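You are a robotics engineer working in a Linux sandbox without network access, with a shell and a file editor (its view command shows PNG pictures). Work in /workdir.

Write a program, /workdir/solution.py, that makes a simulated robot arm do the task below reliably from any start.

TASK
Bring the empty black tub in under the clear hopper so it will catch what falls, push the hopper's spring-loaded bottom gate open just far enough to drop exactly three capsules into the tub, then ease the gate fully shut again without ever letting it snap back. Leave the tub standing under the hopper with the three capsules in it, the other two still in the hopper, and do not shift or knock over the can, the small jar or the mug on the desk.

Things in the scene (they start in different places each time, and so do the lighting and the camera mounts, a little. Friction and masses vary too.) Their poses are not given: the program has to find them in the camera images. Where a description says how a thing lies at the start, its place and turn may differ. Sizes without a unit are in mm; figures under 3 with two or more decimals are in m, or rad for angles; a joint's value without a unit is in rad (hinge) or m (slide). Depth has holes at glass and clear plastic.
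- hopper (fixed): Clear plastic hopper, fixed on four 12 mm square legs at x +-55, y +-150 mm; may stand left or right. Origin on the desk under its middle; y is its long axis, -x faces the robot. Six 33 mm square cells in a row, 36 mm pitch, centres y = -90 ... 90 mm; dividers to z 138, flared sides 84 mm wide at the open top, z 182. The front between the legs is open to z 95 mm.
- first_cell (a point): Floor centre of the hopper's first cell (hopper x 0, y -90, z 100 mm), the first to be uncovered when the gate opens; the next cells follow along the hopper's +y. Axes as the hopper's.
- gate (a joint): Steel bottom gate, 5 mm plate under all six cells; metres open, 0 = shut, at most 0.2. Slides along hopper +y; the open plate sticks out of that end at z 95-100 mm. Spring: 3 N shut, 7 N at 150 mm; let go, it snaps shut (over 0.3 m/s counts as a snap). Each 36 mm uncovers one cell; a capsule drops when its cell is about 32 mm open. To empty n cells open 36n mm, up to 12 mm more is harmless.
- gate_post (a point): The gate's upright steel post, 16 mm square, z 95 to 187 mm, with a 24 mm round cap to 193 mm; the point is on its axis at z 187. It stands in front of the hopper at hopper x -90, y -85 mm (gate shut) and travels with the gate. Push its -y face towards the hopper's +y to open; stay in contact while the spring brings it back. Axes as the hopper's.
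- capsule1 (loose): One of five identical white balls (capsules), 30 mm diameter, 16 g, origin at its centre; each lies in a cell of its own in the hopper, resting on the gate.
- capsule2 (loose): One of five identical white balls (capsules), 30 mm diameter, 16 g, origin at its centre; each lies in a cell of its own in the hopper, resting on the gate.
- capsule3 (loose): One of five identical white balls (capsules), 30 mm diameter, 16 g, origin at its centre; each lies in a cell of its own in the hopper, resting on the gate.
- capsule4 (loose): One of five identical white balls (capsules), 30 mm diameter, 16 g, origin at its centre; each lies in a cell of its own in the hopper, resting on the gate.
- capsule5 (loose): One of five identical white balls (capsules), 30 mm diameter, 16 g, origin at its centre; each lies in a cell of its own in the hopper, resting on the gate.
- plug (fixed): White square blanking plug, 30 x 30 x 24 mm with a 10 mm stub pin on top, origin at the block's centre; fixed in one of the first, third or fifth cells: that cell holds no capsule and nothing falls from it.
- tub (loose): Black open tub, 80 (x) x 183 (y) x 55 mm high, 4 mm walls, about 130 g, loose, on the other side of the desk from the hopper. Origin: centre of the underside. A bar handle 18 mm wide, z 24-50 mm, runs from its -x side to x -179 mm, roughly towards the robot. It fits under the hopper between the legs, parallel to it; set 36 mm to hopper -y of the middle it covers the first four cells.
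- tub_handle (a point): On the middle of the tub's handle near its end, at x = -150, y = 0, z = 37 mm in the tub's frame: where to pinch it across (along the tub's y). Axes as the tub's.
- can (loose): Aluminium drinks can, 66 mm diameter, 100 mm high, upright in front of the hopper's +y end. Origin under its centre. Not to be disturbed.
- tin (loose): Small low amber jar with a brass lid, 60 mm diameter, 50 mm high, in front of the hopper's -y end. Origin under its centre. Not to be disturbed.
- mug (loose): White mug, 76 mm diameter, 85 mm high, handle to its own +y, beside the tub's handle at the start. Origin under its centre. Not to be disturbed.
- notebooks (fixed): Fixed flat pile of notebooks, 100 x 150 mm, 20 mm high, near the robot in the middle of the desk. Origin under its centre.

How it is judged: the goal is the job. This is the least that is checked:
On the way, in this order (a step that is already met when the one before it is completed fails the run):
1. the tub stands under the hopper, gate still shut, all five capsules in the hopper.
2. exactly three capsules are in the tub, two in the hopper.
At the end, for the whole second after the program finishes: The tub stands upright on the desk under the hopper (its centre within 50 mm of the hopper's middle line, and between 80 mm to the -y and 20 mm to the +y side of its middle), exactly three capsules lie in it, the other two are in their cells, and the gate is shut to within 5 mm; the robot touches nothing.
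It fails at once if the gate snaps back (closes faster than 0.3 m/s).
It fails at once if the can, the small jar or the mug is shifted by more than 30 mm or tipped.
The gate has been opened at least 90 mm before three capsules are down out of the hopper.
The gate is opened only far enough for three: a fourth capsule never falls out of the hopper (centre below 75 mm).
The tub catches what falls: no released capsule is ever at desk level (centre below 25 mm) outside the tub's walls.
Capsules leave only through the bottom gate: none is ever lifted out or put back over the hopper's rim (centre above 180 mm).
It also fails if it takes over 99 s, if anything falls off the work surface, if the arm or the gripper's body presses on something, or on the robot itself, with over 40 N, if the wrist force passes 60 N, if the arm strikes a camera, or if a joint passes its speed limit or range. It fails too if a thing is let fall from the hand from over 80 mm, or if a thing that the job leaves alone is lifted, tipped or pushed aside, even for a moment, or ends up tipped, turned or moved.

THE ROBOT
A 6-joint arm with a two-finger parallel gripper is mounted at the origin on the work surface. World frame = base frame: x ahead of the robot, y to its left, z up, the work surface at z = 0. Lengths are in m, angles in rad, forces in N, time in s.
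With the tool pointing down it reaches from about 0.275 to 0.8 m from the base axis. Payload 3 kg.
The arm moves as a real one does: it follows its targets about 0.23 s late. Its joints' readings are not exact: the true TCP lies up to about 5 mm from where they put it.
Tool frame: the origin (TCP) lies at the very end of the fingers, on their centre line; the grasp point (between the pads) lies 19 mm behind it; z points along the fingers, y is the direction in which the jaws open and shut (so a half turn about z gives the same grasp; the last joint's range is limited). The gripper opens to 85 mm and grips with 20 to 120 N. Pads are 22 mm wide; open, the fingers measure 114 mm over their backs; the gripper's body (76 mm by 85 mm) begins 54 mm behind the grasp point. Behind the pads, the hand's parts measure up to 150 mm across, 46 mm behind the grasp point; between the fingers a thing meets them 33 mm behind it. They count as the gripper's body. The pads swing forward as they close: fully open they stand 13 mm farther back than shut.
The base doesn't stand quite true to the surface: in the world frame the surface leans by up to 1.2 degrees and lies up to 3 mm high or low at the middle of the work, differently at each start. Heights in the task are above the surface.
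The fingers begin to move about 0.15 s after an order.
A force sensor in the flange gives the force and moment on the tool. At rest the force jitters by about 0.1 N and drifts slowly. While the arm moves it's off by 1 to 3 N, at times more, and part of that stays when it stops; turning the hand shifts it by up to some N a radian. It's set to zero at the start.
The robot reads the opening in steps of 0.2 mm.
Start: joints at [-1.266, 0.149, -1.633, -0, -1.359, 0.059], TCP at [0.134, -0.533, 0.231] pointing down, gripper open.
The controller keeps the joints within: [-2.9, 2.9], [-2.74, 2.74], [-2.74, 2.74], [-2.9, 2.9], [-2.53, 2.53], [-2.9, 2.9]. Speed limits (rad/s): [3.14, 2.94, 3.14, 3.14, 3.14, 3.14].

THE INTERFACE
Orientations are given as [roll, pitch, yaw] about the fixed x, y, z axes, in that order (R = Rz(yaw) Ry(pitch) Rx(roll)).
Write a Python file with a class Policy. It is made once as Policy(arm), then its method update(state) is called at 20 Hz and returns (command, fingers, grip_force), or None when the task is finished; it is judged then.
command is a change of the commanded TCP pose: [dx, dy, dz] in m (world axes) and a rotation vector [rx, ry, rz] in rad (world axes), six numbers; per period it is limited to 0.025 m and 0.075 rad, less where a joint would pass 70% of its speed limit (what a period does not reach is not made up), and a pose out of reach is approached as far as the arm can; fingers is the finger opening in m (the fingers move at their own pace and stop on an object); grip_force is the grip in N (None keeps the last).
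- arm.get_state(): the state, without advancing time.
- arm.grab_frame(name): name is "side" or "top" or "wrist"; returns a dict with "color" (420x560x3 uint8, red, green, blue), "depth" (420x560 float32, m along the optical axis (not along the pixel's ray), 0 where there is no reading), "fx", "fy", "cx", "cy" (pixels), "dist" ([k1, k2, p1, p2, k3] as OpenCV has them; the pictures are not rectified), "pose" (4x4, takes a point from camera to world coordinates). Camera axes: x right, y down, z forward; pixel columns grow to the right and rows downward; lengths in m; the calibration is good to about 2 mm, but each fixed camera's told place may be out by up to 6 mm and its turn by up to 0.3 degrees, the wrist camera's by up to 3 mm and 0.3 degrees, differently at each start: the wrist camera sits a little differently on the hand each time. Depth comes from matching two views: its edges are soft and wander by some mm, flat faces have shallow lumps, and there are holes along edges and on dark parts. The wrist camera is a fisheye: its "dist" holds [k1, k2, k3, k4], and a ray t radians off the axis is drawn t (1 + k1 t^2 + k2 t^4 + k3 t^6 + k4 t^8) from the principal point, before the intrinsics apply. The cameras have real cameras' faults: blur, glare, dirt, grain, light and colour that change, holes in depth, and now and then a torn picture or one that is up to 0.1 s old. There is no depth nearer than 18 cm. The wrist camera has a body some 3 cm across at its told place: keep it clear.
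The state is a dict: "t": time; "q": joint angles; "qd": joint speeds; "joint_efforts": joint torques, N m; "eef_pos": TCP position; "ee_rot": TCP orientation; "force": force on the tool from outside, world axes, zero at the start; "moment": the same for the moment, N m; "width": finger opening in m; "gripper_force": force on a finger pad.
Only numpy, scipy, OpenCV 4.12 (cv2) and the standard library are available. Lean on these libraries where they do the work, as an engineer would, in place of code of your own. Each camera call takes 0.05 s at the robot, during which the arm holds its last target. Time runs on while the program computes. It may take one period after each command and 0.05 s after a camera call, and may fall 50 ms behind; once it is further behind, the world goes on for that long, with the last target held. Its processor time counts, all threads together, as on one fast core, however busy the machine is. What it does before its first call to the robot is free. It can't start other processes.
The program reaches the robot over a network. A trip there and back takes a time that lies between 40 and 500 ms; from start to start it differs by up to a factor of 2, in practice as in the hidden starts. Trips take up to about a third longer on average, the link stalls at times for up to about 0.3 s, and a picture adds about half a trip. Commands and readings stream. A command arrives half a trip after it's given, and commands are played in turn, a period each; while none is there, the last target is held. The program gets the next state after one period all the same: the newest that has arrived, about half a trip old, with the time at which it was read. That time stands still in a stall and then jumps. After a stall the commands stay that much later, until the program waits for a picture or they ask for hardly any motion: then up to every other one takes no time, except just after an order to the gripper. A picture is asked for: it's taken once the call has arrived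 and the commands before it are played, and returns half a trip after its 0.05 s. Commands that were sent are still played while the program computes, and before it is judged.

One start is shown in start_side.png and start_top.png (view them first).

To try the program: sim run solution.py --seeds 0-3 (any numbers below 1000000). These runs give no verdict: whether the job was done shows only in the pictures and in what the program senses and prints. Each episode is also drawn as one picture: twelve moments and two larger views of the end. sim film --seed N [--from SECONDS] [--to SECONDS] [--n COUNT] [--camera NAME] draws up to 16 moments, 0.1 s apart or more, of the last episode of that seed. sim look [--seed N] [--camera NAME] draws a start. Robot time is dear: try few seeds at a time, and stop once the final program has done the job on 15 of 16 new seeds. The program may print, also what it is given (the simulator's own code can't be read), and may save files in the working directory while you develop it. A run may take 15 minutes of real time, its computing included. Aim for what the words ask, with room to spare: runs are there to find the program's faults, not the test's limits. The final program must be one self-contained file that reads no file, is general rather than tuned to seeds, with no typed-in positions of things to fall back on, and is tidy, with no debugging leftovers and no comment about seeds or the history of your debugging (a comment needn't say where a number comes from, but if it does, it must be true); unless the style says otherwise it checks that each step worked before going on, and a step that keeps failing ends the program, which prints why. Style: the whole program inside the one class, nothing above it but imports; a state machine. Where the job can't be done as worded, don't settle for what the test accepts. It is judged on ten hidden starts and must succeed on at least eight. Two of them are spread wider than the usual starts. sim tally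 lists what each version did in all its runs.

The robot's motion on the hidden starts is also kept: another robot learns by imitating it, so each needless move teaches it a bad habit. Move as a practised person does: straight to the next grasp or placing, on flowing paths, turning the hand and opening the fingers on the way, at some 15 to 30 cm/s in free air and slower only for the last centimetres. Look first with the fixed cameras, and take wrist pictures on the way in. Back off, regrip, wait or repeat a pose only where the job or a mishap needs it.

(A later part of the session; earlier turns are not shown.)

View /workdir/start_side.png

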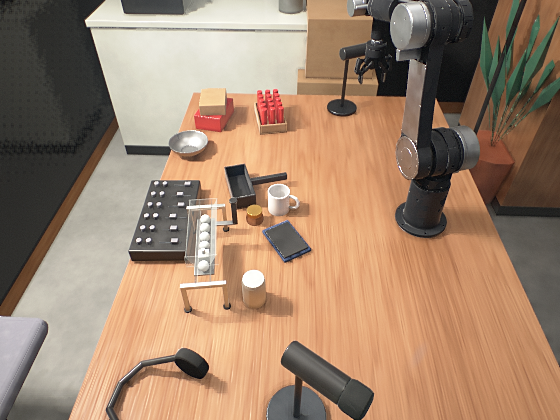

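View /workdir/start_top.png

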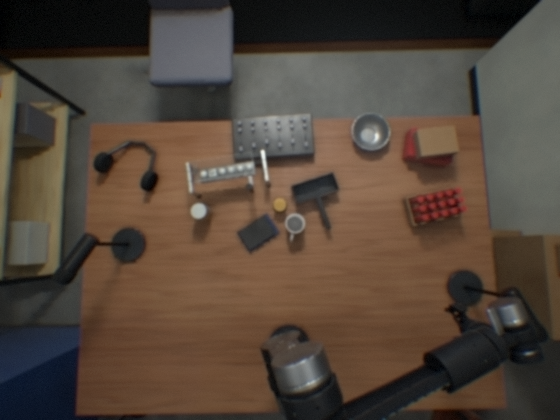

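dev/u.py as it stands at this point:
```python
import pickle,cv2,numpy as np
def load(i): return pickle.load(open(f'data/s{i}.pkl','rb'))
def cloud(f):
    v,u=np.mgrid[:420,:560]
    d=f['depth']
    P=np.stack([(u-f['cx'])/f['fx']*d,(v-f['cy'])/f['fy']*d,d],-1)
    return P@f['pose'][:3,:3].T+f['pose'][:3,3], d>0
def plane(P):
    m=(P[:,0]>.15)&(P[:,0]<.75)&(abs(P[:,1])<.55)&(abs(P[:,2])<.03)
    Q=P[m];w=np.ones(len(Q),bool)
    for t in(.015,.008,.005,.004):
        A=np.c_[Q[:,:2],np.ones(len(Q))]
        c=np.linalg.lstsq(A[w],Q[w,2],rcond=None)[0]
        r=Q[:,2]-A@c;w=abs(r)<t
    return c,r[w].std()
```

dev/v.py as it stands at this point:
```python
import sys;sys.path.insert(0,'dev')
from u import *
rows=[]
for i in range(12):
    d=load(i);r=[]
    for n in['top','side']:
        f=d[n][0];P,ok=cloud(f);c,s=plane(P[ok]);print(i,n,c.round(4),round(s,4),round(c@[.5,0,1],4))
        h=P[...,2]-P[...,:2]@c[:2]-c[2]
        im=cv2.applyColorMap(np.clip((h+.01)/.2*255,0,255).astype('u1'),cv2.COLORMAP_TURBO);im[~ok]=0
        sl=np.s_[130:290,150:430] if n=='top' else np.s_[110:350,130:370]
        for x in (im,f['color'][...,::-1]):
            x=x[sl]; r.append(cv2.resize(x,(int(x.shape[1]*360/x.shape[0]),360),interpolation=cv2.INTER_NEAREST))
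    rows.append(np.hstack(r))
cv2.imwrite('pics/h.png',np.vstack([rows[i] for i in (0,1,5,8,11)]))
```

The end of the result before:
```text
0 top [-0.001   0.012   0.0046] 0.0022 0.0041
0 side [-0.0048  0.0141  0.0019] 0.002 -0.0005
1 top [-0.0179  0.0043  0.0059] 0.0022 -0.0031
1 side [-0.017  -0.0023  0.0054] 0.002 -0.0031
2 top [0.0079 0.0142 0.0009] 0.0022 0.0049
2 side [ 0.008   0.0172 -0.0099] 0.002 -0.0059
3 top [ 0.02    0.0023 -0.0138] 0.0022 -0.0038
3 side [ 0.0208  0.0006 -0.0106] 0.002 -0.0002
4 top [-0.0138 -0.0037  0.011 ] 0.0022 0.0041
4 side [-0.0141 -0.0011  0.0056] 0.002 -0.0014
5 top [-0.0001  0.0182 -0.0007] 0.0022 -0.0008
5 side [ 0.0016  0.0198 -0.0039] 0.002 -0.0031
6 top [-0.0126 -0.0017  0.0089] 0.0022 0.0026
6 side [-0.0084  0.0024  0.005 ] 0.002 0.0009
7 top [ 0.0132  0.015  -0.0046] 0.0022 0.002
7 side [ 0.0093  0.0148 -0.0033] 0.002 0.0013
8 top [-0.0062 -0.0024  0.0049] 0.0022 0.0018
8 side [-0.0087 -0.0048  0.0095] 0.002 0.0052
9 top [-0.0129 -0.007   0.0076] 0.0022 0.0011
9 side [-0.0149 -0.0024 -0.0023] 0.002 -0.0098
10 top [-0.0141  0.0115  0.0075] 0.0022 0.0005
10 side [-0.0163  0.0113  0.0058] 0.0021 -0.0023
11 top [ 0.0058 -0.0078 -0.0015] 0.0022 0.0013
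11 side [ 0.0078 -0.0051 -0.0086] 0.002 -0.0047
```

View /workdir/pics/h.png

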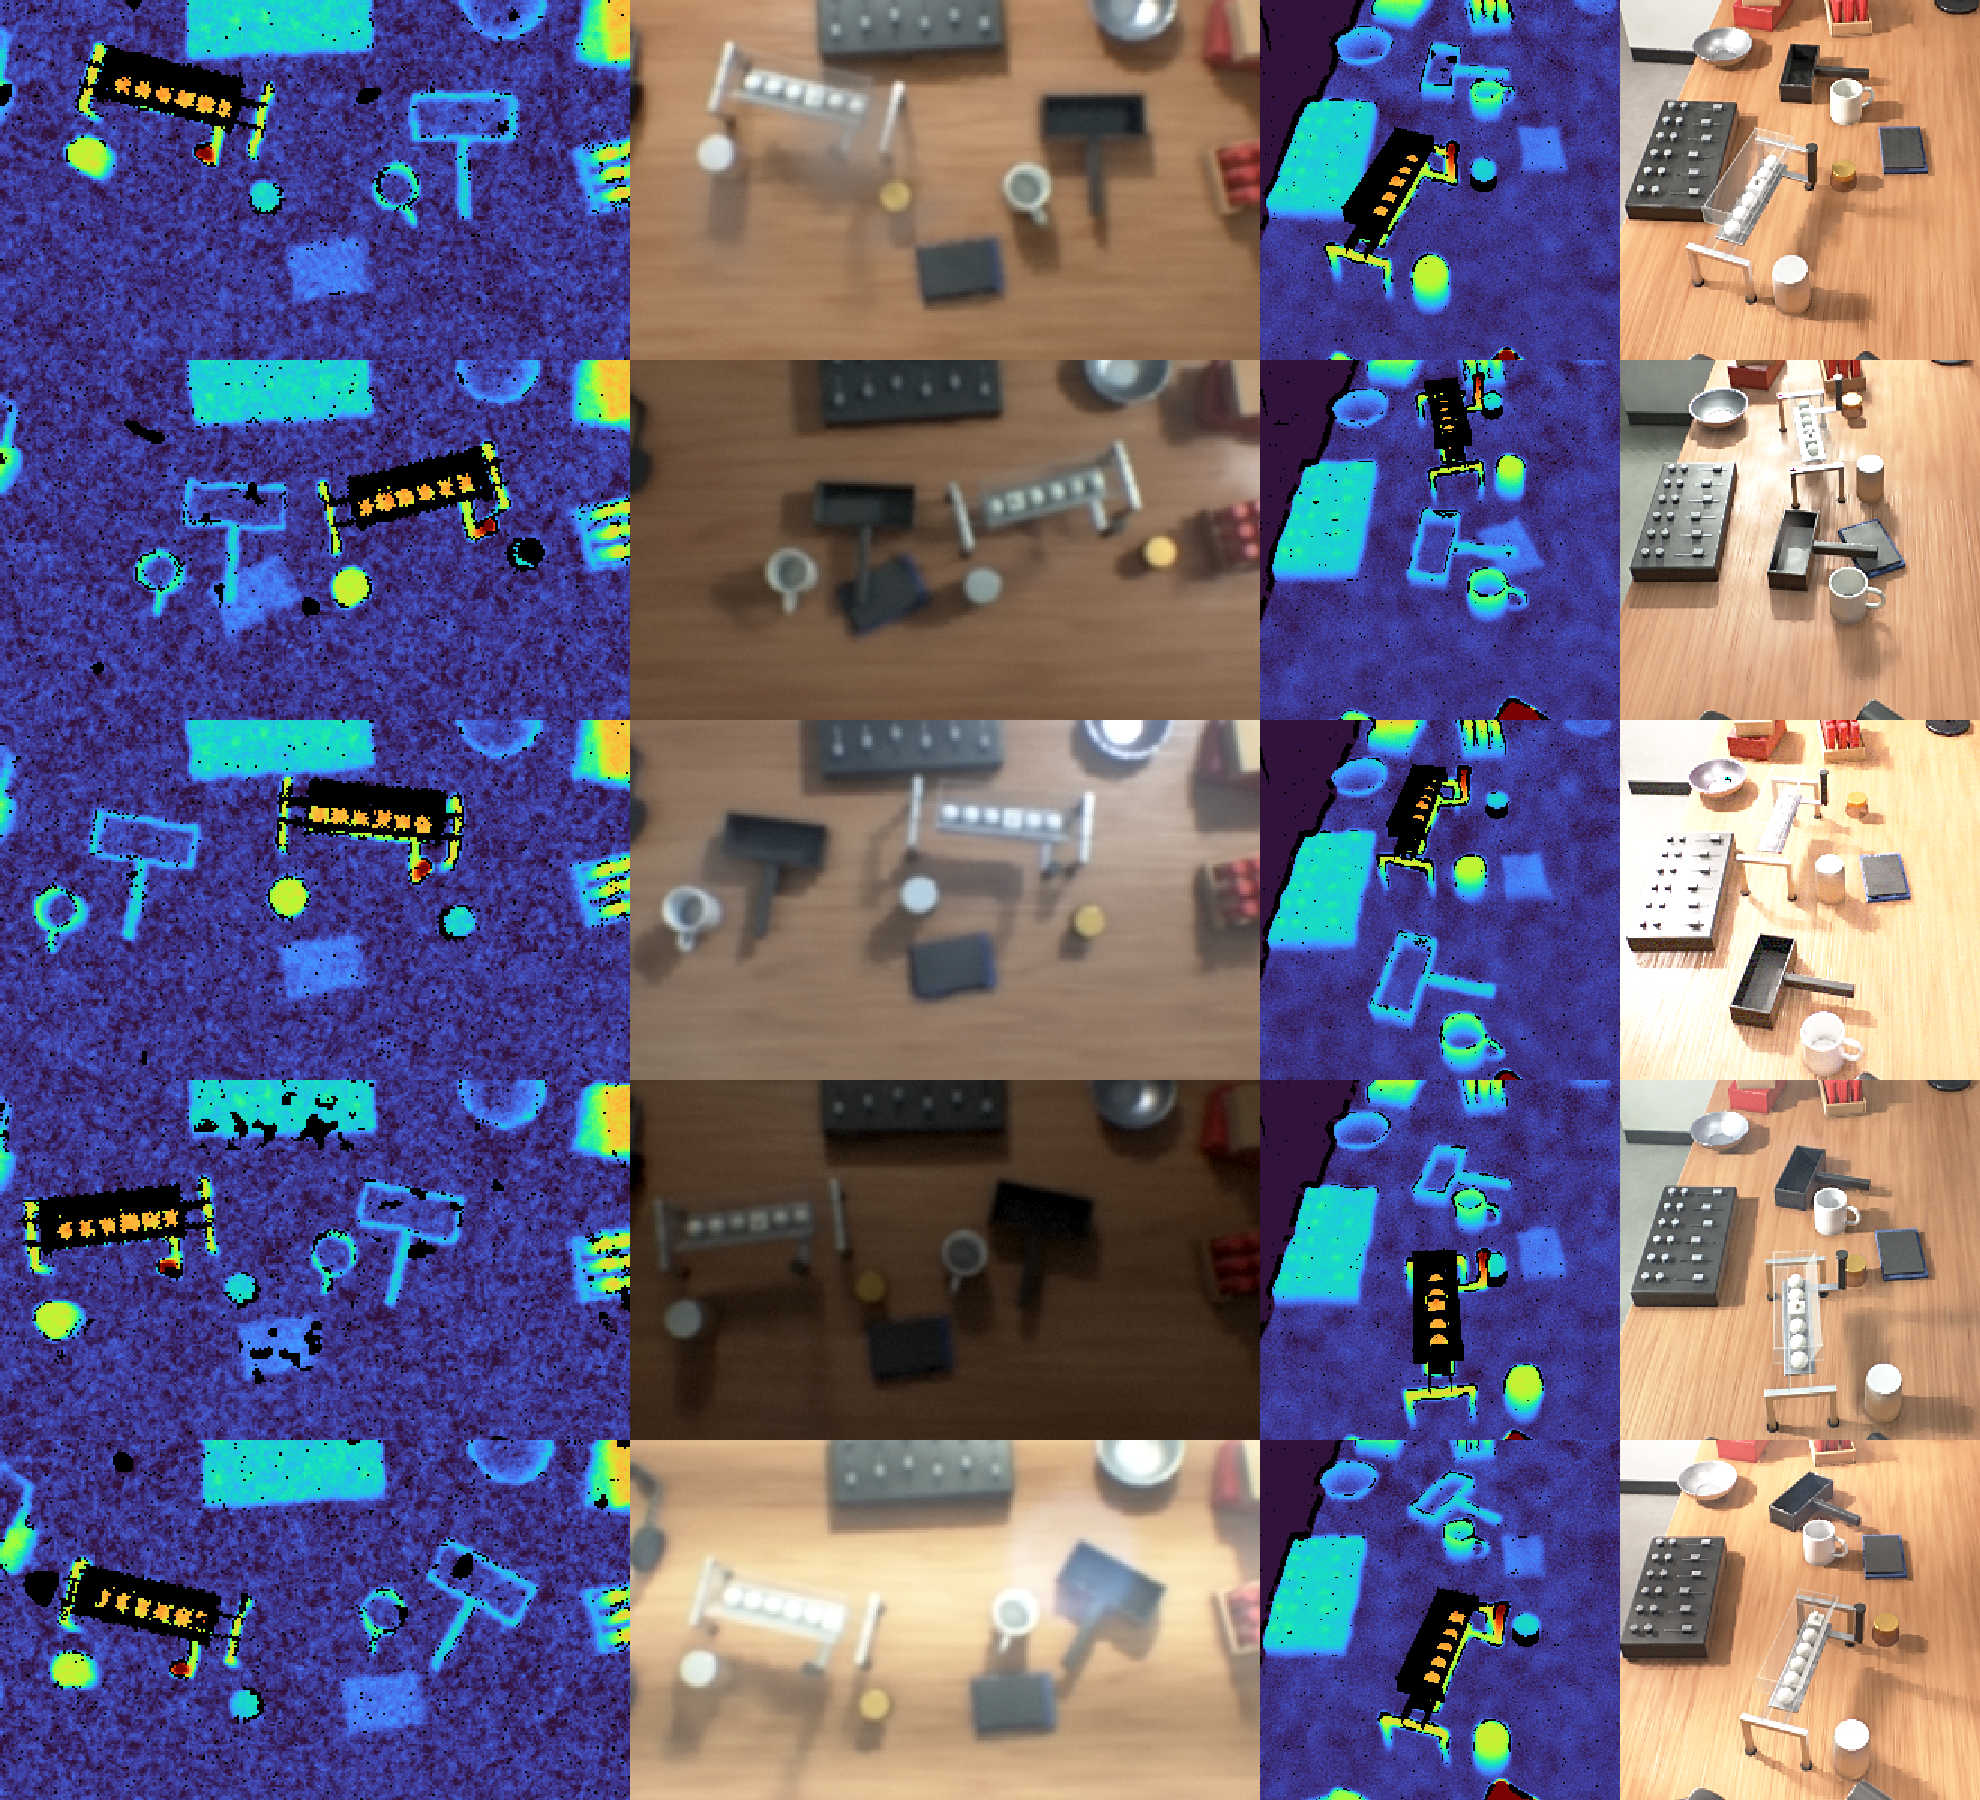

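```bash
cd /workdir; cat > dev/coarse.py <<'E'
import sys;sys.path.insert(0,'/workdir/dev')
from u import *
import time
G=.004;X0,Y0,NX,NY=.1,-.62,180,310
def pts(f):
    P,ok=cloud(f);P=P[ok];c,_=plane(P[::5]);P[:,2]-=P[:,:2]@c[:2]+c[2];return P,c
def hmap(P):
    i=((P[:,0]-X0)/G).astype(int);j=((P[:,1]-Y0)/G).astype(int)
    m=(i>=0)&(i<NX)&(j>=0)&(j<NY)&(P[:,2]>-.03)&(P[:,2]<.3)
    H=np.full((NX,NY),-1,'f4');np.maximum.at(H,(i[m],j[m]),P[m,2]);return H
def box(x,y,x0,x1,y0,y1): return (x>=x0)&(x<=x1)&(y>=y0)&(y<=y1)
def match(H,parts,yaws,R):
    n=int(R/G);a,b=np.mgrid[-n:n+1,-n:n+1]*G;best=(-9,)
    for yaw in yaws:
        x=a*np.cos(yaw)+b*np.sin(yaw);y=-a*np.sin(yaw)+b*np.cos(yaw)
        S=0
        for lo,hi,w,fn in parts:
            k=fn(x,y).astype('f4')
            S=S+cv2.filter2D(((H>lo)&(H<hi)).astype('f4'),-1,k*w/k.sum(),borderType=cv2.BORDER_CONSTANT)
        i,j=np.unravel_index(S.argmax(),S.shape)
        if S[i,j]>best[0]:best=(S[i,j],X0+(i+.5)*G,Y0+(j+.5)*G,yaw)
    return np.array(best)
HOP=[(.105,.14,1,lambda x,y:box(x,y,-.012,.012,-.1,.1)),(.08,.125,1,lambda x,y:box(x,abs(y),-.06,.06,.144,.156)),(.15,.21,.5,lambda x,y:np.hypot(x+.09,y+.085)<.012),
 (.07,1,-1,lambda x,y:box(abs(x),y,.035,.07,-.05,.13))]
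TUB=[(.015,.065,1,lambda x,y:box(x,y,-.043,.043,-.094,.094)&~box(x,y,-.033,.033,-.084,.084)),(.03,.065,1,lambda x,y:box(x,y,-.179,-.04,-.009,.009)),
 (.03,1,-1,lambda x,y:box(x,y,-.02,.02,-.07,.07)),(.03,1,-1,lambda x,y:box(x,abs(y),-.179,-.06,.02,.04))]
def disc(r,h): return [(h-.012,h+.012,1,lambda x,y:np.hypot(x,y)<r),(h-.02,1,-1,lambda x,y:abs(np.hypot(x,y)-r-.014)<.006)]
MUG=[(.05,.1,1,lambda x,y:abs(np.hypot(x,y)-.036)<.005),(.04,1,-1,lambda x,y:np.hypot(x,y)<.02),(.04,1,-1,lambda x,y:abs(np.hypot(x,y)-.055)<.005)]
def rel(p,q):
    d=q[1:3]-p[1:3];c,s=np.cos(p[3]),np.sin(p[3]);return np.round([1e3*(c*d[0]+s*d[1]),1e3*(-s*d[0]+c*d[1])])
def find(fs):
    H=hmap(np.vstack([pts(f)[0] for f in fs]));Y=np.radians(np.arange(-45,46,3))
    return H,match(H,HOP,Y,.18),match(H,TUB,Y,.19),match(H,disc(.03,.1),[0],.06),match(H,disc(.027,.05),[0],.06),match(H,MUG,[0],.07)
if __name__=='__main__':
  np.set_printoptions(precision=3,suppress=True,linewidth=200);ims=[]
  for i in range(12):
    d=load(i);t=time.time();H,h,t_,c,j,m=find([d['top'][0],d['side'][0]])
    st=h[1:3]-.31*np.array([np.cos(h[3]),np.sin(h[3])])
    print(i,h,t_,'can',rel(h,c),'%.2f'%c[0],'jar',rel(h,j),'%.2f'%j[0],'mug',rel(t_,m),'%.2f'%m[0],'r %.3f'%np.hypot(*st),'%.2f'%(time.time()-t))
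    im=cv2.applyColorMap(np.clip((H+.01)/.2*255,0,255).astype('u1'),cv2.COLORMAP_TURBO);im[H<-.5]=0
    for p in(h,t_,c,j,m):cv2.circle(im,(int((p[2]-Y0)/G),int((p[1]-X0)/G)),2,(255,255,255),-1)
    ims.append(cv2.resize(im[::-1,::-1],None,fx=2,fy=2,interpolation=0))
  cv2.imwrite('pics/h.png',np.vstack([np.hstack(ims[i*3:i*3+3]) for i in range(4)]))
E
python3 dev/coarse.py
```

View /workdir/pics/h.png

```text
0 [ 1.815  0.67   0.226 -0.209] [ 1.586  0.646 -0.274  0.   ] can [-126.  133.] 0.97 jar [-134. -180.] 0.84 mug [-132.  120.] 0.48 r 0.468 0.74
1 [ 1.37   0.602 -0.174  0.209] [ 1.637  0.606  0.138 -0.105] can [-129.  142.] 0.90 jar [260. 321.] 0.67 mug [-137.  118.] 0.58 r 0.382 0.71
2 [ 1.871  0.57   0.314 -0.209] [ 1.685  0.674 -0.066 -0.105] can [-126.  133.] 0.97 jar [-121. -181.] 0.92 mug [-118.  124.] 0.51 r 0.463 0.69
3 [ 1.654  0.658 -0.182  0.052] [ 1.891  0.634  0.23  -0.262] can [-141.  144.] 0.86 jar [-130. -181.] 0.75 mug [-126.  132.] 0.75 r 0.401 0.72
4 [ 1.825  0.59   0.23  -0.209] [ 1.755  0.614 -0.186 -0.314] can [-137.  143.] 0.95 jar [-141. -185.] 0.89 mug [-150.  124.] 0.56 r 0.411 0.70
5 [ 1.641  0.658 -0.11  -0.105] [ 1.824  0.642  0.294 -0.157] can [-143.  134.] 0.96 jar [-158. -178.] 0.78 mug [-154.  126.] 0.69 r 0.358 0.72
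6 [ 1.804  0.67   0.182 -0.052] [ 1.698  0.69  -0.222 -0.105] can [-131.  133.] 0.93 jar [-127. -183.] 0.78 mug [-155.  133.] 0.58 r 0.411 0.69
7 [ 1.657  0.638 -0.21  -0.105] [1.785 0.642 0.15  0.209] can [-115.  133.] 0.88 jar [-130. -183.] 0.80 mug [-132.  130.] 0.64 r 0.374 0.66
8 [1.783 0.578 0.318 0.157] [ 1.658  0.626 -0.194 -0.209] can [-146.  128.] 0.98 jar [-131. -190.] 0.80 mug [-111.  119.] 0.47 r 0.383 0.65
9 [ 1.523  0.578 -0.214  0.157] [1.72  0.634 0.254 0.262] can [-137.  131.] 0.96 jar [-158. -181.] 0.78 mug [-125.  120.] 0.56 r 0.378 0.68
10 [ 1.848  0.65   0.23  -0.157] [ 1.659  0.626 -0.142  0.209] can [-138.  128.] 0.94 jar [-146. -177.] 0.90 mug [-146.  121.] 0.62 r 0.442 0.69
11 [ 1.625  0.546  0.29  -0.209] [ 1.613  0.61  -0.302 -0.524] can [-125.  125.] 0.94 jar [-125. -182.] 0.83 mug [-147.  127.] 0.55 r 0.430 0.70
```

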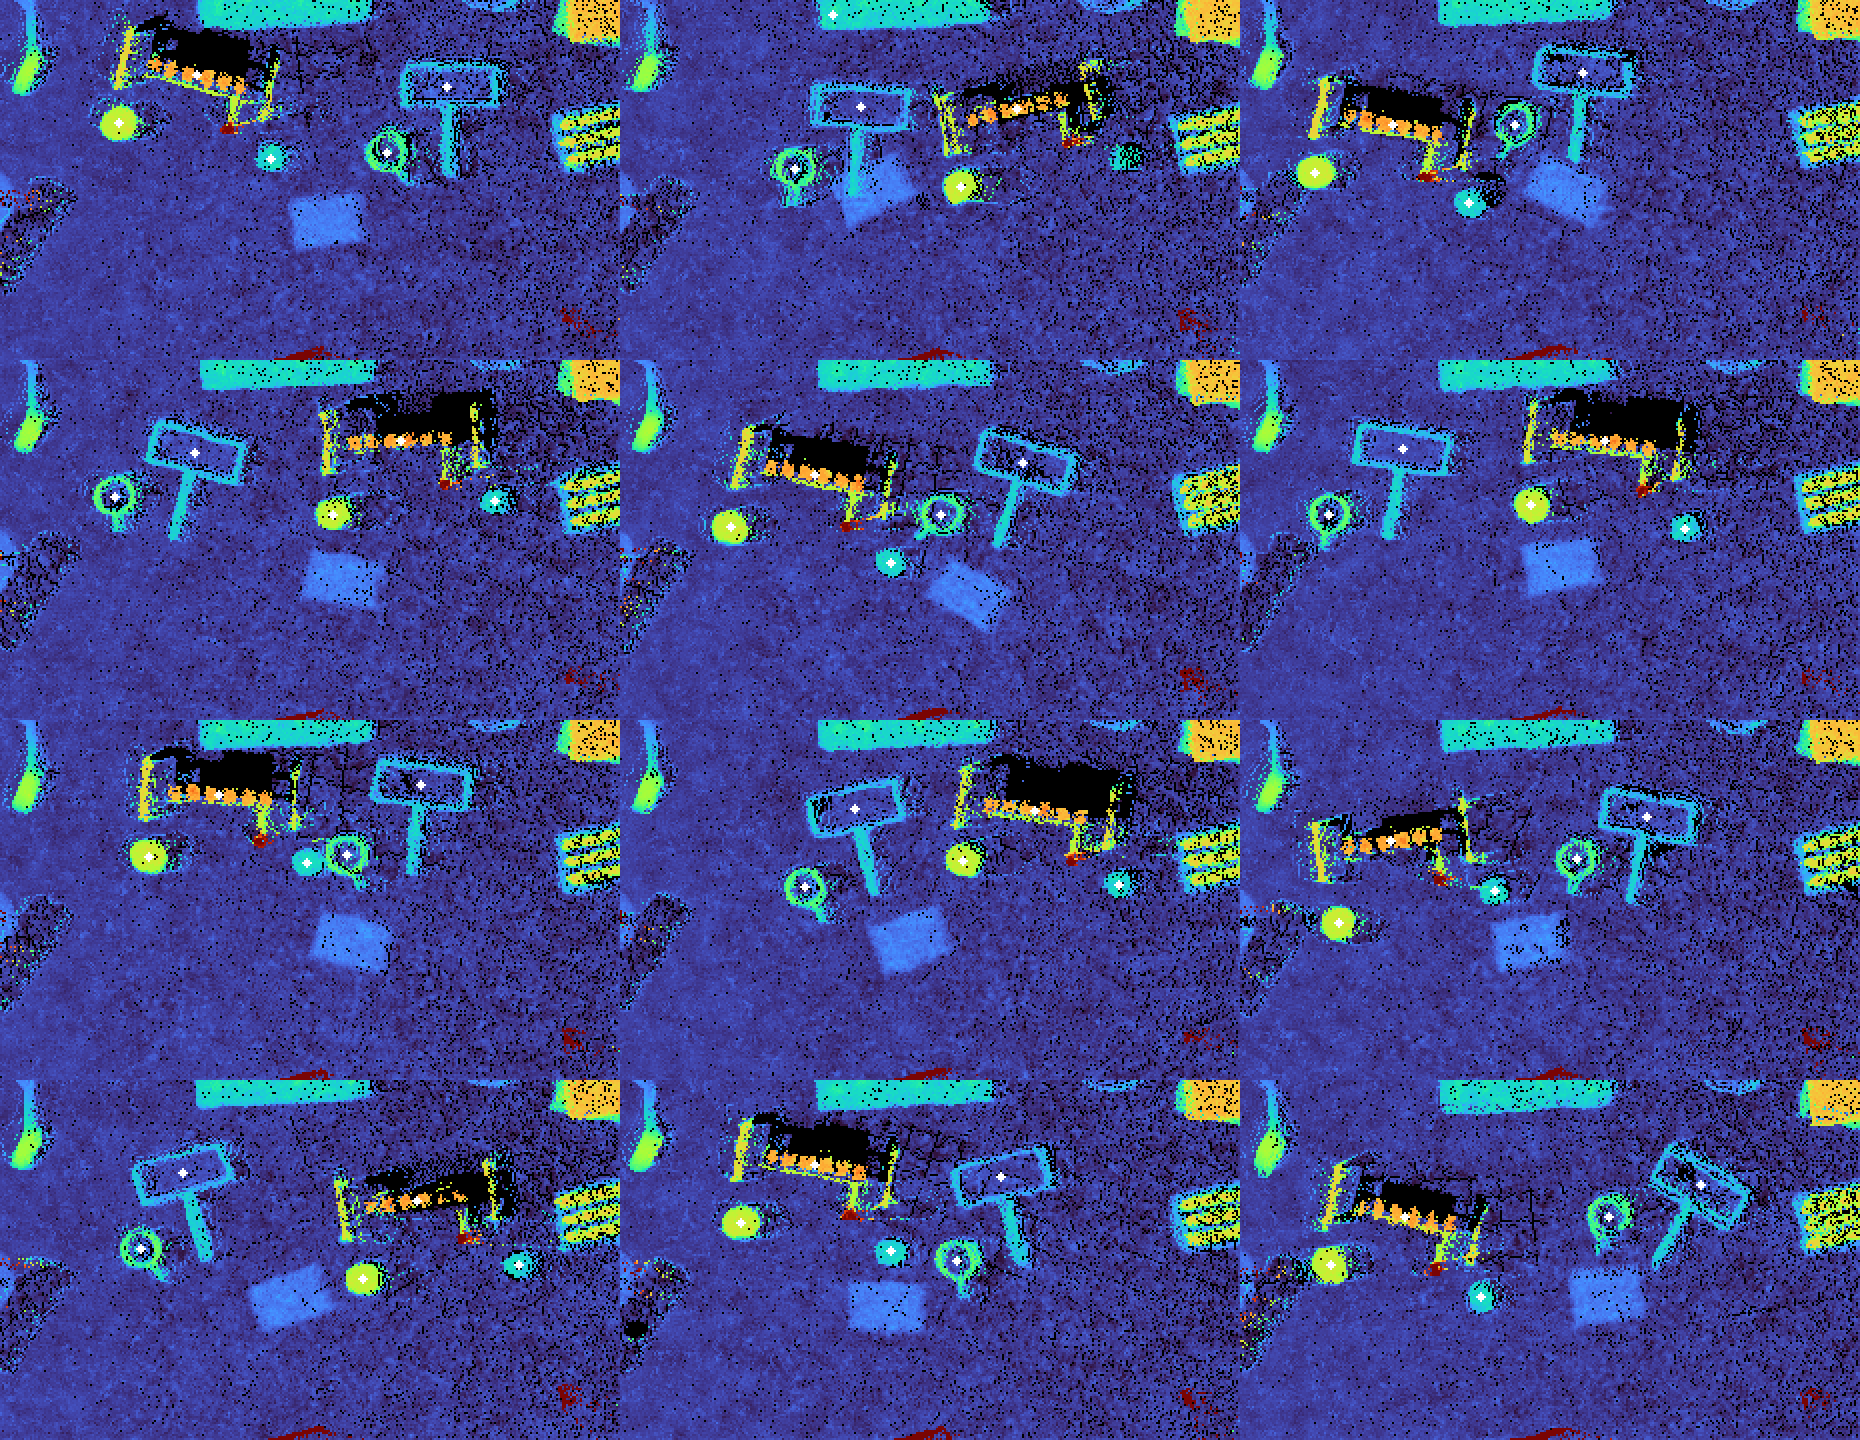

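```bash
cd /workdir; cat > dev/explore.py <<'E'
import sys;sys.path.insert(0,'/workdir/dev')
import numpy as np,pickle
from scipy.spatial.transform import Rotation as Ro
import coarse as C
class Policy:
    def __init__(s,arm): s.arm=arm;s.g=s.run();s.log=[];s.fr={};s.w=.085;s.f=80
    def update(s,st):
        s.st=st
        try: c=next(s.g)
        except StopIteration:
            pickle.dump((s.log,s.fr),open('/workdir/data/ex.pkl','wb'));return None
        s.log.append((st,s.p.copy(),s.R.as_rotvec(),s.tag));return c,s.w,s.f
    def go(s,p,R,v=.2,tag=''):
        s.tag=tag
        p0,R0=s.p.copy(),s.R;rv=(R*R0.inv()).as_rotvec();n=int(max(np.linalg.norm(p-p0)/v,np.linalg.norm(rv)/.6,.4)*1.5*20)
        for k in range(1,n+1):
            u=k/n;u=u*u*(3-2*u);pn=p0+(p-p0)*u;Rn=Ro.from_rotvec(rv*u)*R0
            c=np.r_[pn-s.p,(Rn*s.R.inv()).as_rotvec()];s.p,s.R=pn,Rn;yield c
    def wait(s,n):
        for _ in range(n): yield np.zeros(6)
    def pic(s,tag,cams=('wrist',)):
        yield from s.wait(8)
        for c in cams: s.fr[tag+'_'+c]=s.arm.grab_frame(c)
        s.fr[tag+'_st']=s.arm.get_state()
    def run(s):
        s.p=s.st['eef_pos'].copy();s.R=Ro.from_euler('xyz',s.st['ee_rot']);s.tag=''
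        fs=[s.arm.grab_frame(n) for n in('top','side')];s.fr['fs']=fs
        H,h,t,*_=C.find(fs);pl=(C.pts(fs[0])[1]+C.pts(fs[1])[1])/2;s.fr['h']=h;s.fr['t']=t
        def P(o,x,y,z):
            c,n=np.cos(o[3]),np.sin(o[3]);q=np.array([o[1]+c*x-n*y,o[2]+n*x+c*y]);return np.r_[q,z+q@pl[:2]+pl[2]]
        def R(o,tilt): return Ro.from_euler('xyz',[np.pi,-np.radians(tilt),o[3]])
        s.w=.05
        yield from s.go(P(t,-.17,0,.26),R(t,12));yield from s.pic('tub1')
        yield from s.go(P(t,-.17,0,.13),R(t,12));yield from s.pic('tub2')
        yield from s.go(P(t,-.17,0,.26),R(t,12))
        yield from s.go(P(h,-.12,-.04,.26),R(h,12));yield from s.pic('hop1')
        yield from s.go(P(h,-.09,-.085,.24),R(h,12));yield from s.pic('hop2')
        yield from s.go(P(h,-.088,-.085,.168),R(h,12));yield from s.pic('hop3',('wrist','side'))
        yield from s.go(P(h,-.088,-.085+.013+.018,.168),R(h,12),v=.02,tag='push');yield from s.pic('hop4')
        yield from s.go(P(h,-.088,-.085,.168),R(h,12),v=.03,tag='back');yield from s.wait(10)
        yield from s.go(P(h,-.09,-.085,.24),R(h,12))
E
sim run dev/explore.py --seeds 1; ls pics
cat > dev/v.py <<'E'
import sys;sys.path.insert(0,'dev')
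from u import *
log,fr=pickle.load(open('data/ex.pkl','rb'));ims=[]
for k in['tub1','tub2','hop1','hop2','hop3','hop4']:
    f=fr[k+'_wrist'];d=cv2.applyColorMap(np.clip((f['depth']-.15)/.3*255,0,255).astype('u1'),cv2.COLORMAP_TURBO);d[f['depth']==0]=0
    ims.append(np.vstack([f['color'][...,::-1],d]))
cv2.imwrite('pics/w.png',np.vstack([np.hstack(ims[:3]),np.hstack(ims[3:])]))
np.set_printoptions(precision=2,suppress=True,linewidth=200)
for i,(st,p,r,tag) in enumerate(log):
    if tag in('push','back') and i%2==0 or i%12==0: print(i,tag,'%.2f'%st['t'],p*1e3,(st['eef_pos']-p)*1e3,st['force'],st['moment'],st['q'],st['width'])
E
python3 dev/v.py
```

View /workdir/pics/w.png

```text
seed 1: ran (23.04 s, 0.74 s of it while the program computed)
  peaks (forces smoothed over 0.04 s; joint_speed as a share of its limit): {'wrist_N': 5.72, 'joint_speed': 0.23}
seed 1 drawn, picture: /workdir/pics/film_14_1.png
1 run
film_14_1.png
h.png
side.png
top.png
0  0.00 [ 133.86 -533.06  230.76] [-0.07 -0.16 -0.01] [0. 0. 0.] [0.01 0.01 0.  ] [-1.27  0.15 -1.63  0.   -1.36  0.06] 0.085436
12  1.71 [ 144.94 -507.54  231.78] [-10.57 -22.41   0.53] [-0.06 -0.31 -0.32] [-0.02  0.02  0.01] [-1.26  0.14 -1.64  0.   -1.36  0.06] 0.050032
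24  2.31 [ 171.85 -445.57  234.27] [-19.14 -44.45  -1.07] [0.57 0.41 0.35] [0.   0.02 0.  ] [-1.21  0.04 -1.74  0.01 -1.34  0.04] 0.050032
36  2.92 [ 210.16 -357.33  237.81] [-25.56 -59.96  -1.54] [ 0.26  0.28 -0.28] [0.02 0.01 0.01] [-1.1  -0.13 -1.9   0.02 -1.34  0.02] 0.050032
48  3.51 [ 255.46 -252.99  242.  ] [-28.9  -73.22  -1.77] [0.02 2.04 0.49] [0.02 0.03 0.03] [-0.9  -0.34 -2.06  0.02 -1.34  0.05] 0.050032
60  4.11 [ 303.34 -142.71  246.42] [-28.18 -73.91  -2.21] [2.29 2.49 0.27] [0.04 0.05 0.06] [-0.6  -0.52 -2.19  0.02 -1.37  0.17] 0.050032
72  4.71 [349.38 -36.68 250.68] [-29.23 -69.01  -2.26] [ 2.34  2.03 -0.27] [0.04 0.08 0.06] [-0.21 -0.6  -2.23 -0.01 -1.37  0.36] 0.050032
84  5.30 [389.16  54.95 254.36] [-29.93 -60.09  -3.87] [0.82 3.37 1.1 ] [0.03 0.09 0.06] [ 0.12 -0.55 -2.2  -0.05 -1.33  0.52] 0.050032
96  5.92 [418.27 122.   257.05] [-21.51 -41.28  -2.08] [0.25 4.61 0.52] [0.04 0.1  0.08] [ 0.35 -0.42 -2.12 -0.09 -1.28  0.61] 0.050032
108  6.51 [432.3  154.31 258.35] [ -7.92 -18.41  -0.31] [1.65 4.56 0.94] [0.04 0.11 0.09] [ 0.46 -0.3  -2.03 -0.12 -1.25  0.63] 0.050032
120  7.12 [432.93 155.77 257.36] [-0.2  -0.74  1.53] [0.56 4.85 1.01] [0.03 0.12 0.08] [ 0.5  -0.27 -2.   -0.13 -1.24  0.63] 0.050032
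132  7.93 [432.93 155.77 159.11] [ 1.74  0.66 74.89] [1.21 4.66 1.85] [0.02 0.11 0.09] [ 0.5  -0.25 -2.04 -0.13 -1.18  0.64] 0.050032
144  8.53 [432.93 155.77 128.4 ] [0.56 0.16 9.44] [ 0.82  5.56 -0.02] [0.04 0.13 0.09] [ 0.5  -0.16 -2.17 -0.14 -0.97  0.67] 0.050032
156  9.35 [432.93 155.77 198.53] [ -3.03  -2.27 -67.62] [ 0.43  4.84 -0.34] [0.02 0.16 0.1 ] [ 0.5  -0.15 -2.17 -0.15 -0.96  0.68] 0.050032
168  9.94 [433.38 152.82 258.39] [  0.59   1.01 -27.84] [0.8  5.06 0.34] [0.03 0.12 0.08] [ 0.5  -0.25 -2.04 -0.14 -1.18  0.64] 0.050032
180  10.55 [442.6   92.34 258.17] [-6.04 48.37  2.64] [0.93 5.26 0.24] [0.04 0.13 0.1 ] [ 0.46 -0.28 -2.01 -0.12 -1.23  0.57] 0.050032
192  11.14 [459.13 -16.18 257.77] [-10.99  77.6    4.48] [0.95 5.78 0.68] [0.03 0.13 0.1 ] [ 0.25 -0.31 -2.02 -0.06 -1.23  0.29] 0.050032
204  11.74 [ 476.93 -132.99  257.34] [-14.46  80.53   3.79] [1.21 5.71 1.23] [0.01 0.13 0.11] [-0.06 -0.27 -1.98  0.03 -1.22 -0.13] 0.050032
216  12.35 [ 489.93 -218.32  257.02] [-7.98 53.8   4.85] [0.84 5.52 0.37] [-0.    0.12  0.1 ] [-0.33 -0.13 -1.86  0.1  -1.22 -0.5 ] 0.050032
228  12.94 [ 492.94 -238.08  256.95] [-1.24  7.54  1.99] [0.7  6.5  1.16] [-0.03  0.12  0.12] [-0.45 -0.02 -1.75  0.14 -1.24 -0.69] 0.050032
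240  13.77 [ 521.61 -266.06  241.6 ] [-27.39  26.54  15.4 ] [0.79 6.89 0.34] [0.01 0.14 0.12] [-0.47  0.   -1.73  0.14 -1.24 -0.71] 0.050032
252  14.38 [ 531.64 -275.85  236.23] [-2.26  1.7   0.71] [-0.34  5.9   0.61] [-0.03  0.12  0.1 ] [-0.5   0.14 -1.63  0.15 -1.22 -0.75] 0.050032
264  15.19 [ 533.6  -275.44  164.19] [ 0.7  -1.99 50.11] [0.22 5.92 0.41] [-0.02  0.12  0.11] [-0.5   0.17 -1.65  0.15 -1.16 -0.75] 0.050032
274 push 16.09 [ 533.56 -275.27  164.19] [-0.41 -1.6   0.78] [-0.56  5.85  0.89] [-0.03  0.11  0.09] [-0.5   0.21 -1.7   0.15 -1.07 -0.77] 0.050032
276 push 16.20 [ 533.46 -274.79  164.2 ] [-0.34 -2.06  0.66] [-0.72  5.93  1.  ] [-0.01  0.11  0.11] [-0.5   0.21 -1.7   0.15 -1.07 -0.77] 0.050032
278 push 16.30 [ 533.3  -274.03  164.2 ] [-0.2  -2.82  0.62] [-0.4   6.16  0.98] [-0.02  0.11  0.1 ] [-0.5   0.21 -1.7   0.15 -1.07 -0.77] 0.050032
280 push 16.40 [ 533.08 -273.01  164.21] [ 0.12 -3.5   0.52] [-0.12  5.51  0.98] [-0.02  0.11  0.1 ] [-0.5   0.21 -1.71  0.15 -1.07 -0.77] 0.050032
282 push 16.50 [ 532.81 -271.76  164.21] [ 0.57 -3.87  0.23] [0.02 5.9  0.97] [-0.02  0.11  0.1 ] [-0.5   0.21 -1.71  0.15 -1.07 -0.77] 0.050032
284 push 16.59 [ 532.51 -270.32  164.22] [ 0.83 -4.53 -0.27] [0.15 6.13 1.12] [-0.02  0.1   0.11] [-0.49  0.21 -1.71  0.15 -1.07 -0.77] 0.050032
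286 push 16.68 [ 532.17 -268.72  164.23] [ 0.97 -5.26 -1.01] [0.07 5.91 1.5 ] [-0.02  0.11  0.11] [-0.49  0.21 -1.71  0.15 -1.07 -0.77] 0.050032
288 push 16.80 [ 531.8  -266.99  164.23] [ 0.91 -5.64 -2.24] [0.1  5.65 1.04] [-0.01  0.11  0.11] [-0.49  0.21 -1.71  0.15 -1.07 -0.77] 0.050032
290 push 16.90 [ 531.41 -265.14  164.24] [ 0.88 -6.09 -3.19] [0.79 5.98 0.51] [-0.01  0.12  0.11] [-0.49  0.21 -1.71  0.15 -1.07 -0.76] 0.050032
292 push 17.00 [ 531.   -263.23  164.25] [ 1.16 -6.62 -2.31] [0.19 5.96 1.09] [-0.02  0.13  0.1 ] [-0.49  0.2  -1.72  0.15 -1.07 -0.76] 0.050032
294 push 17.11 [ 530.58 -261.27  164.26] [ 1.59 -7.11 -0.86] [ 0.3   2.34 -2.4 ] [-0.62  0.25 -0.05] [-0.49  0.2  -1.72  0.15 -1.07 -0.76] 0.050032
296 push 17.21 [ 530.16 -259.29  164.27] [ 1.74 -7.57 -0.37] [ 0.78  3.49 -2.63] [-0.58  0.14 -0.01] [-0.48  0.19 -1.72  0.15 -1.07 -0.76] 0.050032
298 push 17.30 [ 529.75 -257.33  164.28] [ 1.78 -7.72 -0.08] [ 0.39  2.32 -2.7 ] [-0.6   0.2  -0.04] [-0.48  0.19 -1.73  0.15 -1.07 -0.75] 0.050032
300 push 17.41 [ 529.34 -255.41  164.29] [ 1.78 -7.37  0.14] [-0.35  1.85 -2.95] [-0.67  0.35 -0.09] [-0.48  0.18 -1.73  0.15 -1.07 -0.75] 0.050032
302 push 17.51 [ 528.95 -253.57  164.3 ] [ 1.79 -7.11  0.28] [-0.64  1.65 -2.7 ] [-0.7   0.46 -0.08] [-0.48  0.18 -1.73  0.15 -1.07 -0.75] 0.050032
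304 push 17.61 [ 528.58 -251.83  164.31] [ 1.82 -7.27  0.44] [-0.    2.36 -2.59] [-0.65  0.26 -0.06] [-0.47  0.18 -1.74  0.15 -1.07 -0.74] 0.050032
306 push 17.71 [ 528.24 -250.23  164.31] [ 1.73 -7.01  0.48] [ 0.55  2.7  -3.28] [-0.63  0.22 -0.04] [-0.47  0.17 -1.74  0.15 -1.07 -0.74] 0.050032
308 push 17.81 [ 527.93 -248.79  164.32] [ 1.62 -6.65  0.51] [ 0.79  2.5  -2.11] [-0.62  0.18 -0.05] [-0.47  0.17 -1.75  0.15 -1.06 -0.74] 0.050032
310 push 17.91 [ 527.67 -247.55  164.33] [ 1.5  -6.18  0.53] [ 1.22  2.25 -2.62] [-0.63  0.16 -0.04] [-0.46  0.17 -1.75  0.15 -1.06 -0.74] 0.050032
312 push 18.00 [ 527.45 -246.53  164.33] [ 1.37 -5.7   0.56] [ 0.95  2.29 -2.54] [-0.64  0.16 -0.04] [-0.46  0.16 -1.75  0.15 -1.06 -0.73] 0.050032
314 push 18.10 [ 527.29 -245.76  164.33] [ 1.17 -4.9   0.55] [ 1.83  2.07 -2.96] [-0.63  0.11 -0.04] [-0.46  0.16 -1.76  0.15 -1.06 -0.73] 0.050032
316 push 18.19 [ 527.19 -245.28  164.34] [ 0.97 -4.07  0.54] [ 1.71  1.59 -2.43] [-0.62  0.09 -0.05] [-0.46  0.16 -1.76  0.15 -1.06 -0.73] 0.050032
318 push 18.30 [ 527.15 -245.12  164.34] [ 0.71 -2.91  0.55] [ 1.9   1.95 -3.15] [-0.62  0.1  -0.04] [-0.46  0.16 -1.76  0.15 -1.06 -0.73] 0.050032
320 push 18.40 [ 527.15 -245.12  164.34] [ 0.47 -1.89  0.55] [ 1.89  1.91 -3.27] [-0.6   0.09 -0.04] [-0.45  0.16 -1.76  0.15 -1.06 -0.73] 0.050032
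322 push 18.50 [ 527.15 -245.12  164.34] [ 0.3  -1.14  0.55] [ 1.07  1.99 -3.06] [-0.61  0.07 -0.03] [-0.45  0.15 -1.76  0.15 -1.06 -0.72] 0.050032
324 push 18.61 [ 527.15 -245.12  164.34] [ 0.2  -0.65  0.6 ] [ 1.41  2.16 -3.18] [-0.63  0.09 -0.04] [-0.45  0.15 -1.77  0.15 -1.06 -0.72] 0.050032
326 push 18.68 [ 527.15 -245.12  164.34] [ 0.16 -0.49  0.62] [ 1.62  2.03 -2.78] [-0.65  0.09 -0.04] [-0.45  0.15 -1.77  0.15 -1.06 -0.72] 0.050032
328 back 19.02 [ 527.23 -245.48  164.34] [0.03 0.05 0.61] [ 1.26  1.56 -2.04] [-0.65  0.07 -0.05] [-0.45  0.15 -1.77  0.15 -1.06 -0.72] 0.050032
330 back 19.12 [ 527.44 -246.5   164.33] [-0.19  1.09  0.62] [ 1.    1.38 -2.55] [-0.65  0.07 -0.04] [-0.45  0.15 -1.77  0.15 -1.06 -0.72] 0.050032
332 back 19.23 [ 527.78 -248.08  164.32] [-0.52  2.67  0.64] [ 1.5   1.46 -2.46] [-0.63  0.07 -0.04] [-0.45  0.15 -1.77  0.15 -1.06 -0.72] 0.050032
334 back 19.33 [ 528.22 -250.13  164.31] [-0.96  4.72  0.65] [ 1.3   1.49 -2.06] [-0.65  0.07 -0.04] [-0.45  0.15 -1.77  0.15 -1.06 -0.72] 0.050032
336 back 19.43 [ 528.73 -252.55  164.3 ] [-1.47  7.13  0.66] [ 1.57  1.61 -2.18] [-0.66  0.06 -0.05] [-0.45  0.15 -1.77  0.15 -1.06 -0.72] 0.050032
338 back 19.53 [ 529.3  -255.23  164.29] [-2.05  9.82  0.66] [ 1.24  1.28 -2.4 ] [-0.67  0.15 -0.05] [-0.45  0.15 -1.77  0.15 -1.06 -0.72] 0.050032
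340 back 19.62 [ 529.91 -258.08  164.28] [-2.55 12.62  0.79] [-1.39  2.25 -1.23] [-0.55  0.45 -0.04] [-0.45  0.15 -1.77  0.15 -1.06 -0.73] 0.050032
342 back 19.73 [ 530.53 -261.01  164.26] [-1.72 13.23  1.57] [-1.47  3.19 -1.7 ] [-0.56  0.46 -0.04] [-0.45  0.16 -1.76  0.15 -1.06 -0.73] 0.050032
344 back 19.82 [ 531.15 -263.91  164.25] [-1.15 12.01  1.67] [-1.41  2.33  1.13] [-0.64  0.45 -0.08] [-0.46  0.16 -1.75  0.15 -1.06 -0.73] 0.050032
346 back 19.93 [ 531.74 -266.69  164.24] [-0.85 10.49  1.65] [3.1  3.91 1.36] [-0.42 -0.4   0.07] [-0.46  0.17 -1.75  0.15 -1.06 -0.74] 0.050032
348 back 20.02 [ 532.28 -269.26  164.22] [-1.05 10.23  1.59] [3.17 4.19 1.4 ] [-0.42 -0.43  0.08] [-0.47  0.17 -1.74  0.15 -1.06 -0.74] 0.050032
350 back 20.11 [ 532.76 -271.5   164.21] [-1.62  9.61  1.31] [3.26 4.55 1.49] [-0.42 -0.4   0.08] [-0.47  0.18 -1.73  0.15 -1.07 -0.75] 0.050032
352 back 20.23 [ 533.15 -273.33  164.2 ] [-1.62  8.27  0.98] [2.   4.56 2.47] [-0.45 -0.28  0.04] [-0.48  0.19 -1.73  0.15 -1.07 -0.75] 0.050032
354 back 20.32 [ 533.43 -274.64  164.2 ] [-1.5   7.2   0.84] [2.22 4.26 2.51] [-0.45 -0.28  0.05] [-0.48  0.19 -1.72  0.15 -1.07 -0.76] 0.050032
356 back 20.43 [ 533.58 -275.35  164.19] [-1.64  5.84  0.34] [0.8  6.52 0.15] [-0.02  0.12  0.12] [-0.49  0.2  -1.72  0.15 -1.07 -0.76] 0.050032
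358 back 20.52 [ 533.6  -275.44  164.19] [-1.61  4.36 -0.2 ] [0.87 6.42 1.19] [-0.02  0.1   0.11] [-0.49  0.2  -1.71  0.15 -1.07 -0.76] 0.050032
360 back 20.62 [ 533.6  -275.44  164.19] [-0.87  2.4   0.02] [0.31 5.28 0.68] [-0.02  0.1   0.1 ] [-0.49  0.2  -1.71  0.15 -1.07 -0.76] 0.050032
362 back 20.73 [ 533.6  -275.44  164.19] [-0.27  0.91  0.31] [0.04 5.88 1.63] [-0.01  0.1   0.1 ] [-0.49  0.2  -1.71  0.15 -1.07 -0.77] 0.050032
364 back 20.82 [ 533.6  -275.44  164.19] [-0.05  0.29  0.4 ] [0.15 5.67 1.04] [-0.02  0.1   0.09] [-0.49  0.21 -1.71  0.15 -1.07 -0.77] 0.050032
366 back 20.93 [ 533.6  -275.44  164.19] [-0.22  0.13  0.44] [0.13 5.94 0.92] [-0.01  0.12  0.1 ] [-0.5   0.21 -1.71  0.15 -1.07 -0.77] 0.050032
372  21.22 [ 532.86 -275.6   191.29] [  0.6    0.08 -26.58] [0.6  5.82 1.1 ] [-0.01  0.11  0.1 ] [-0.5   0.21 -1.71  0.15 -1.08 -0.77] 0.050032
```

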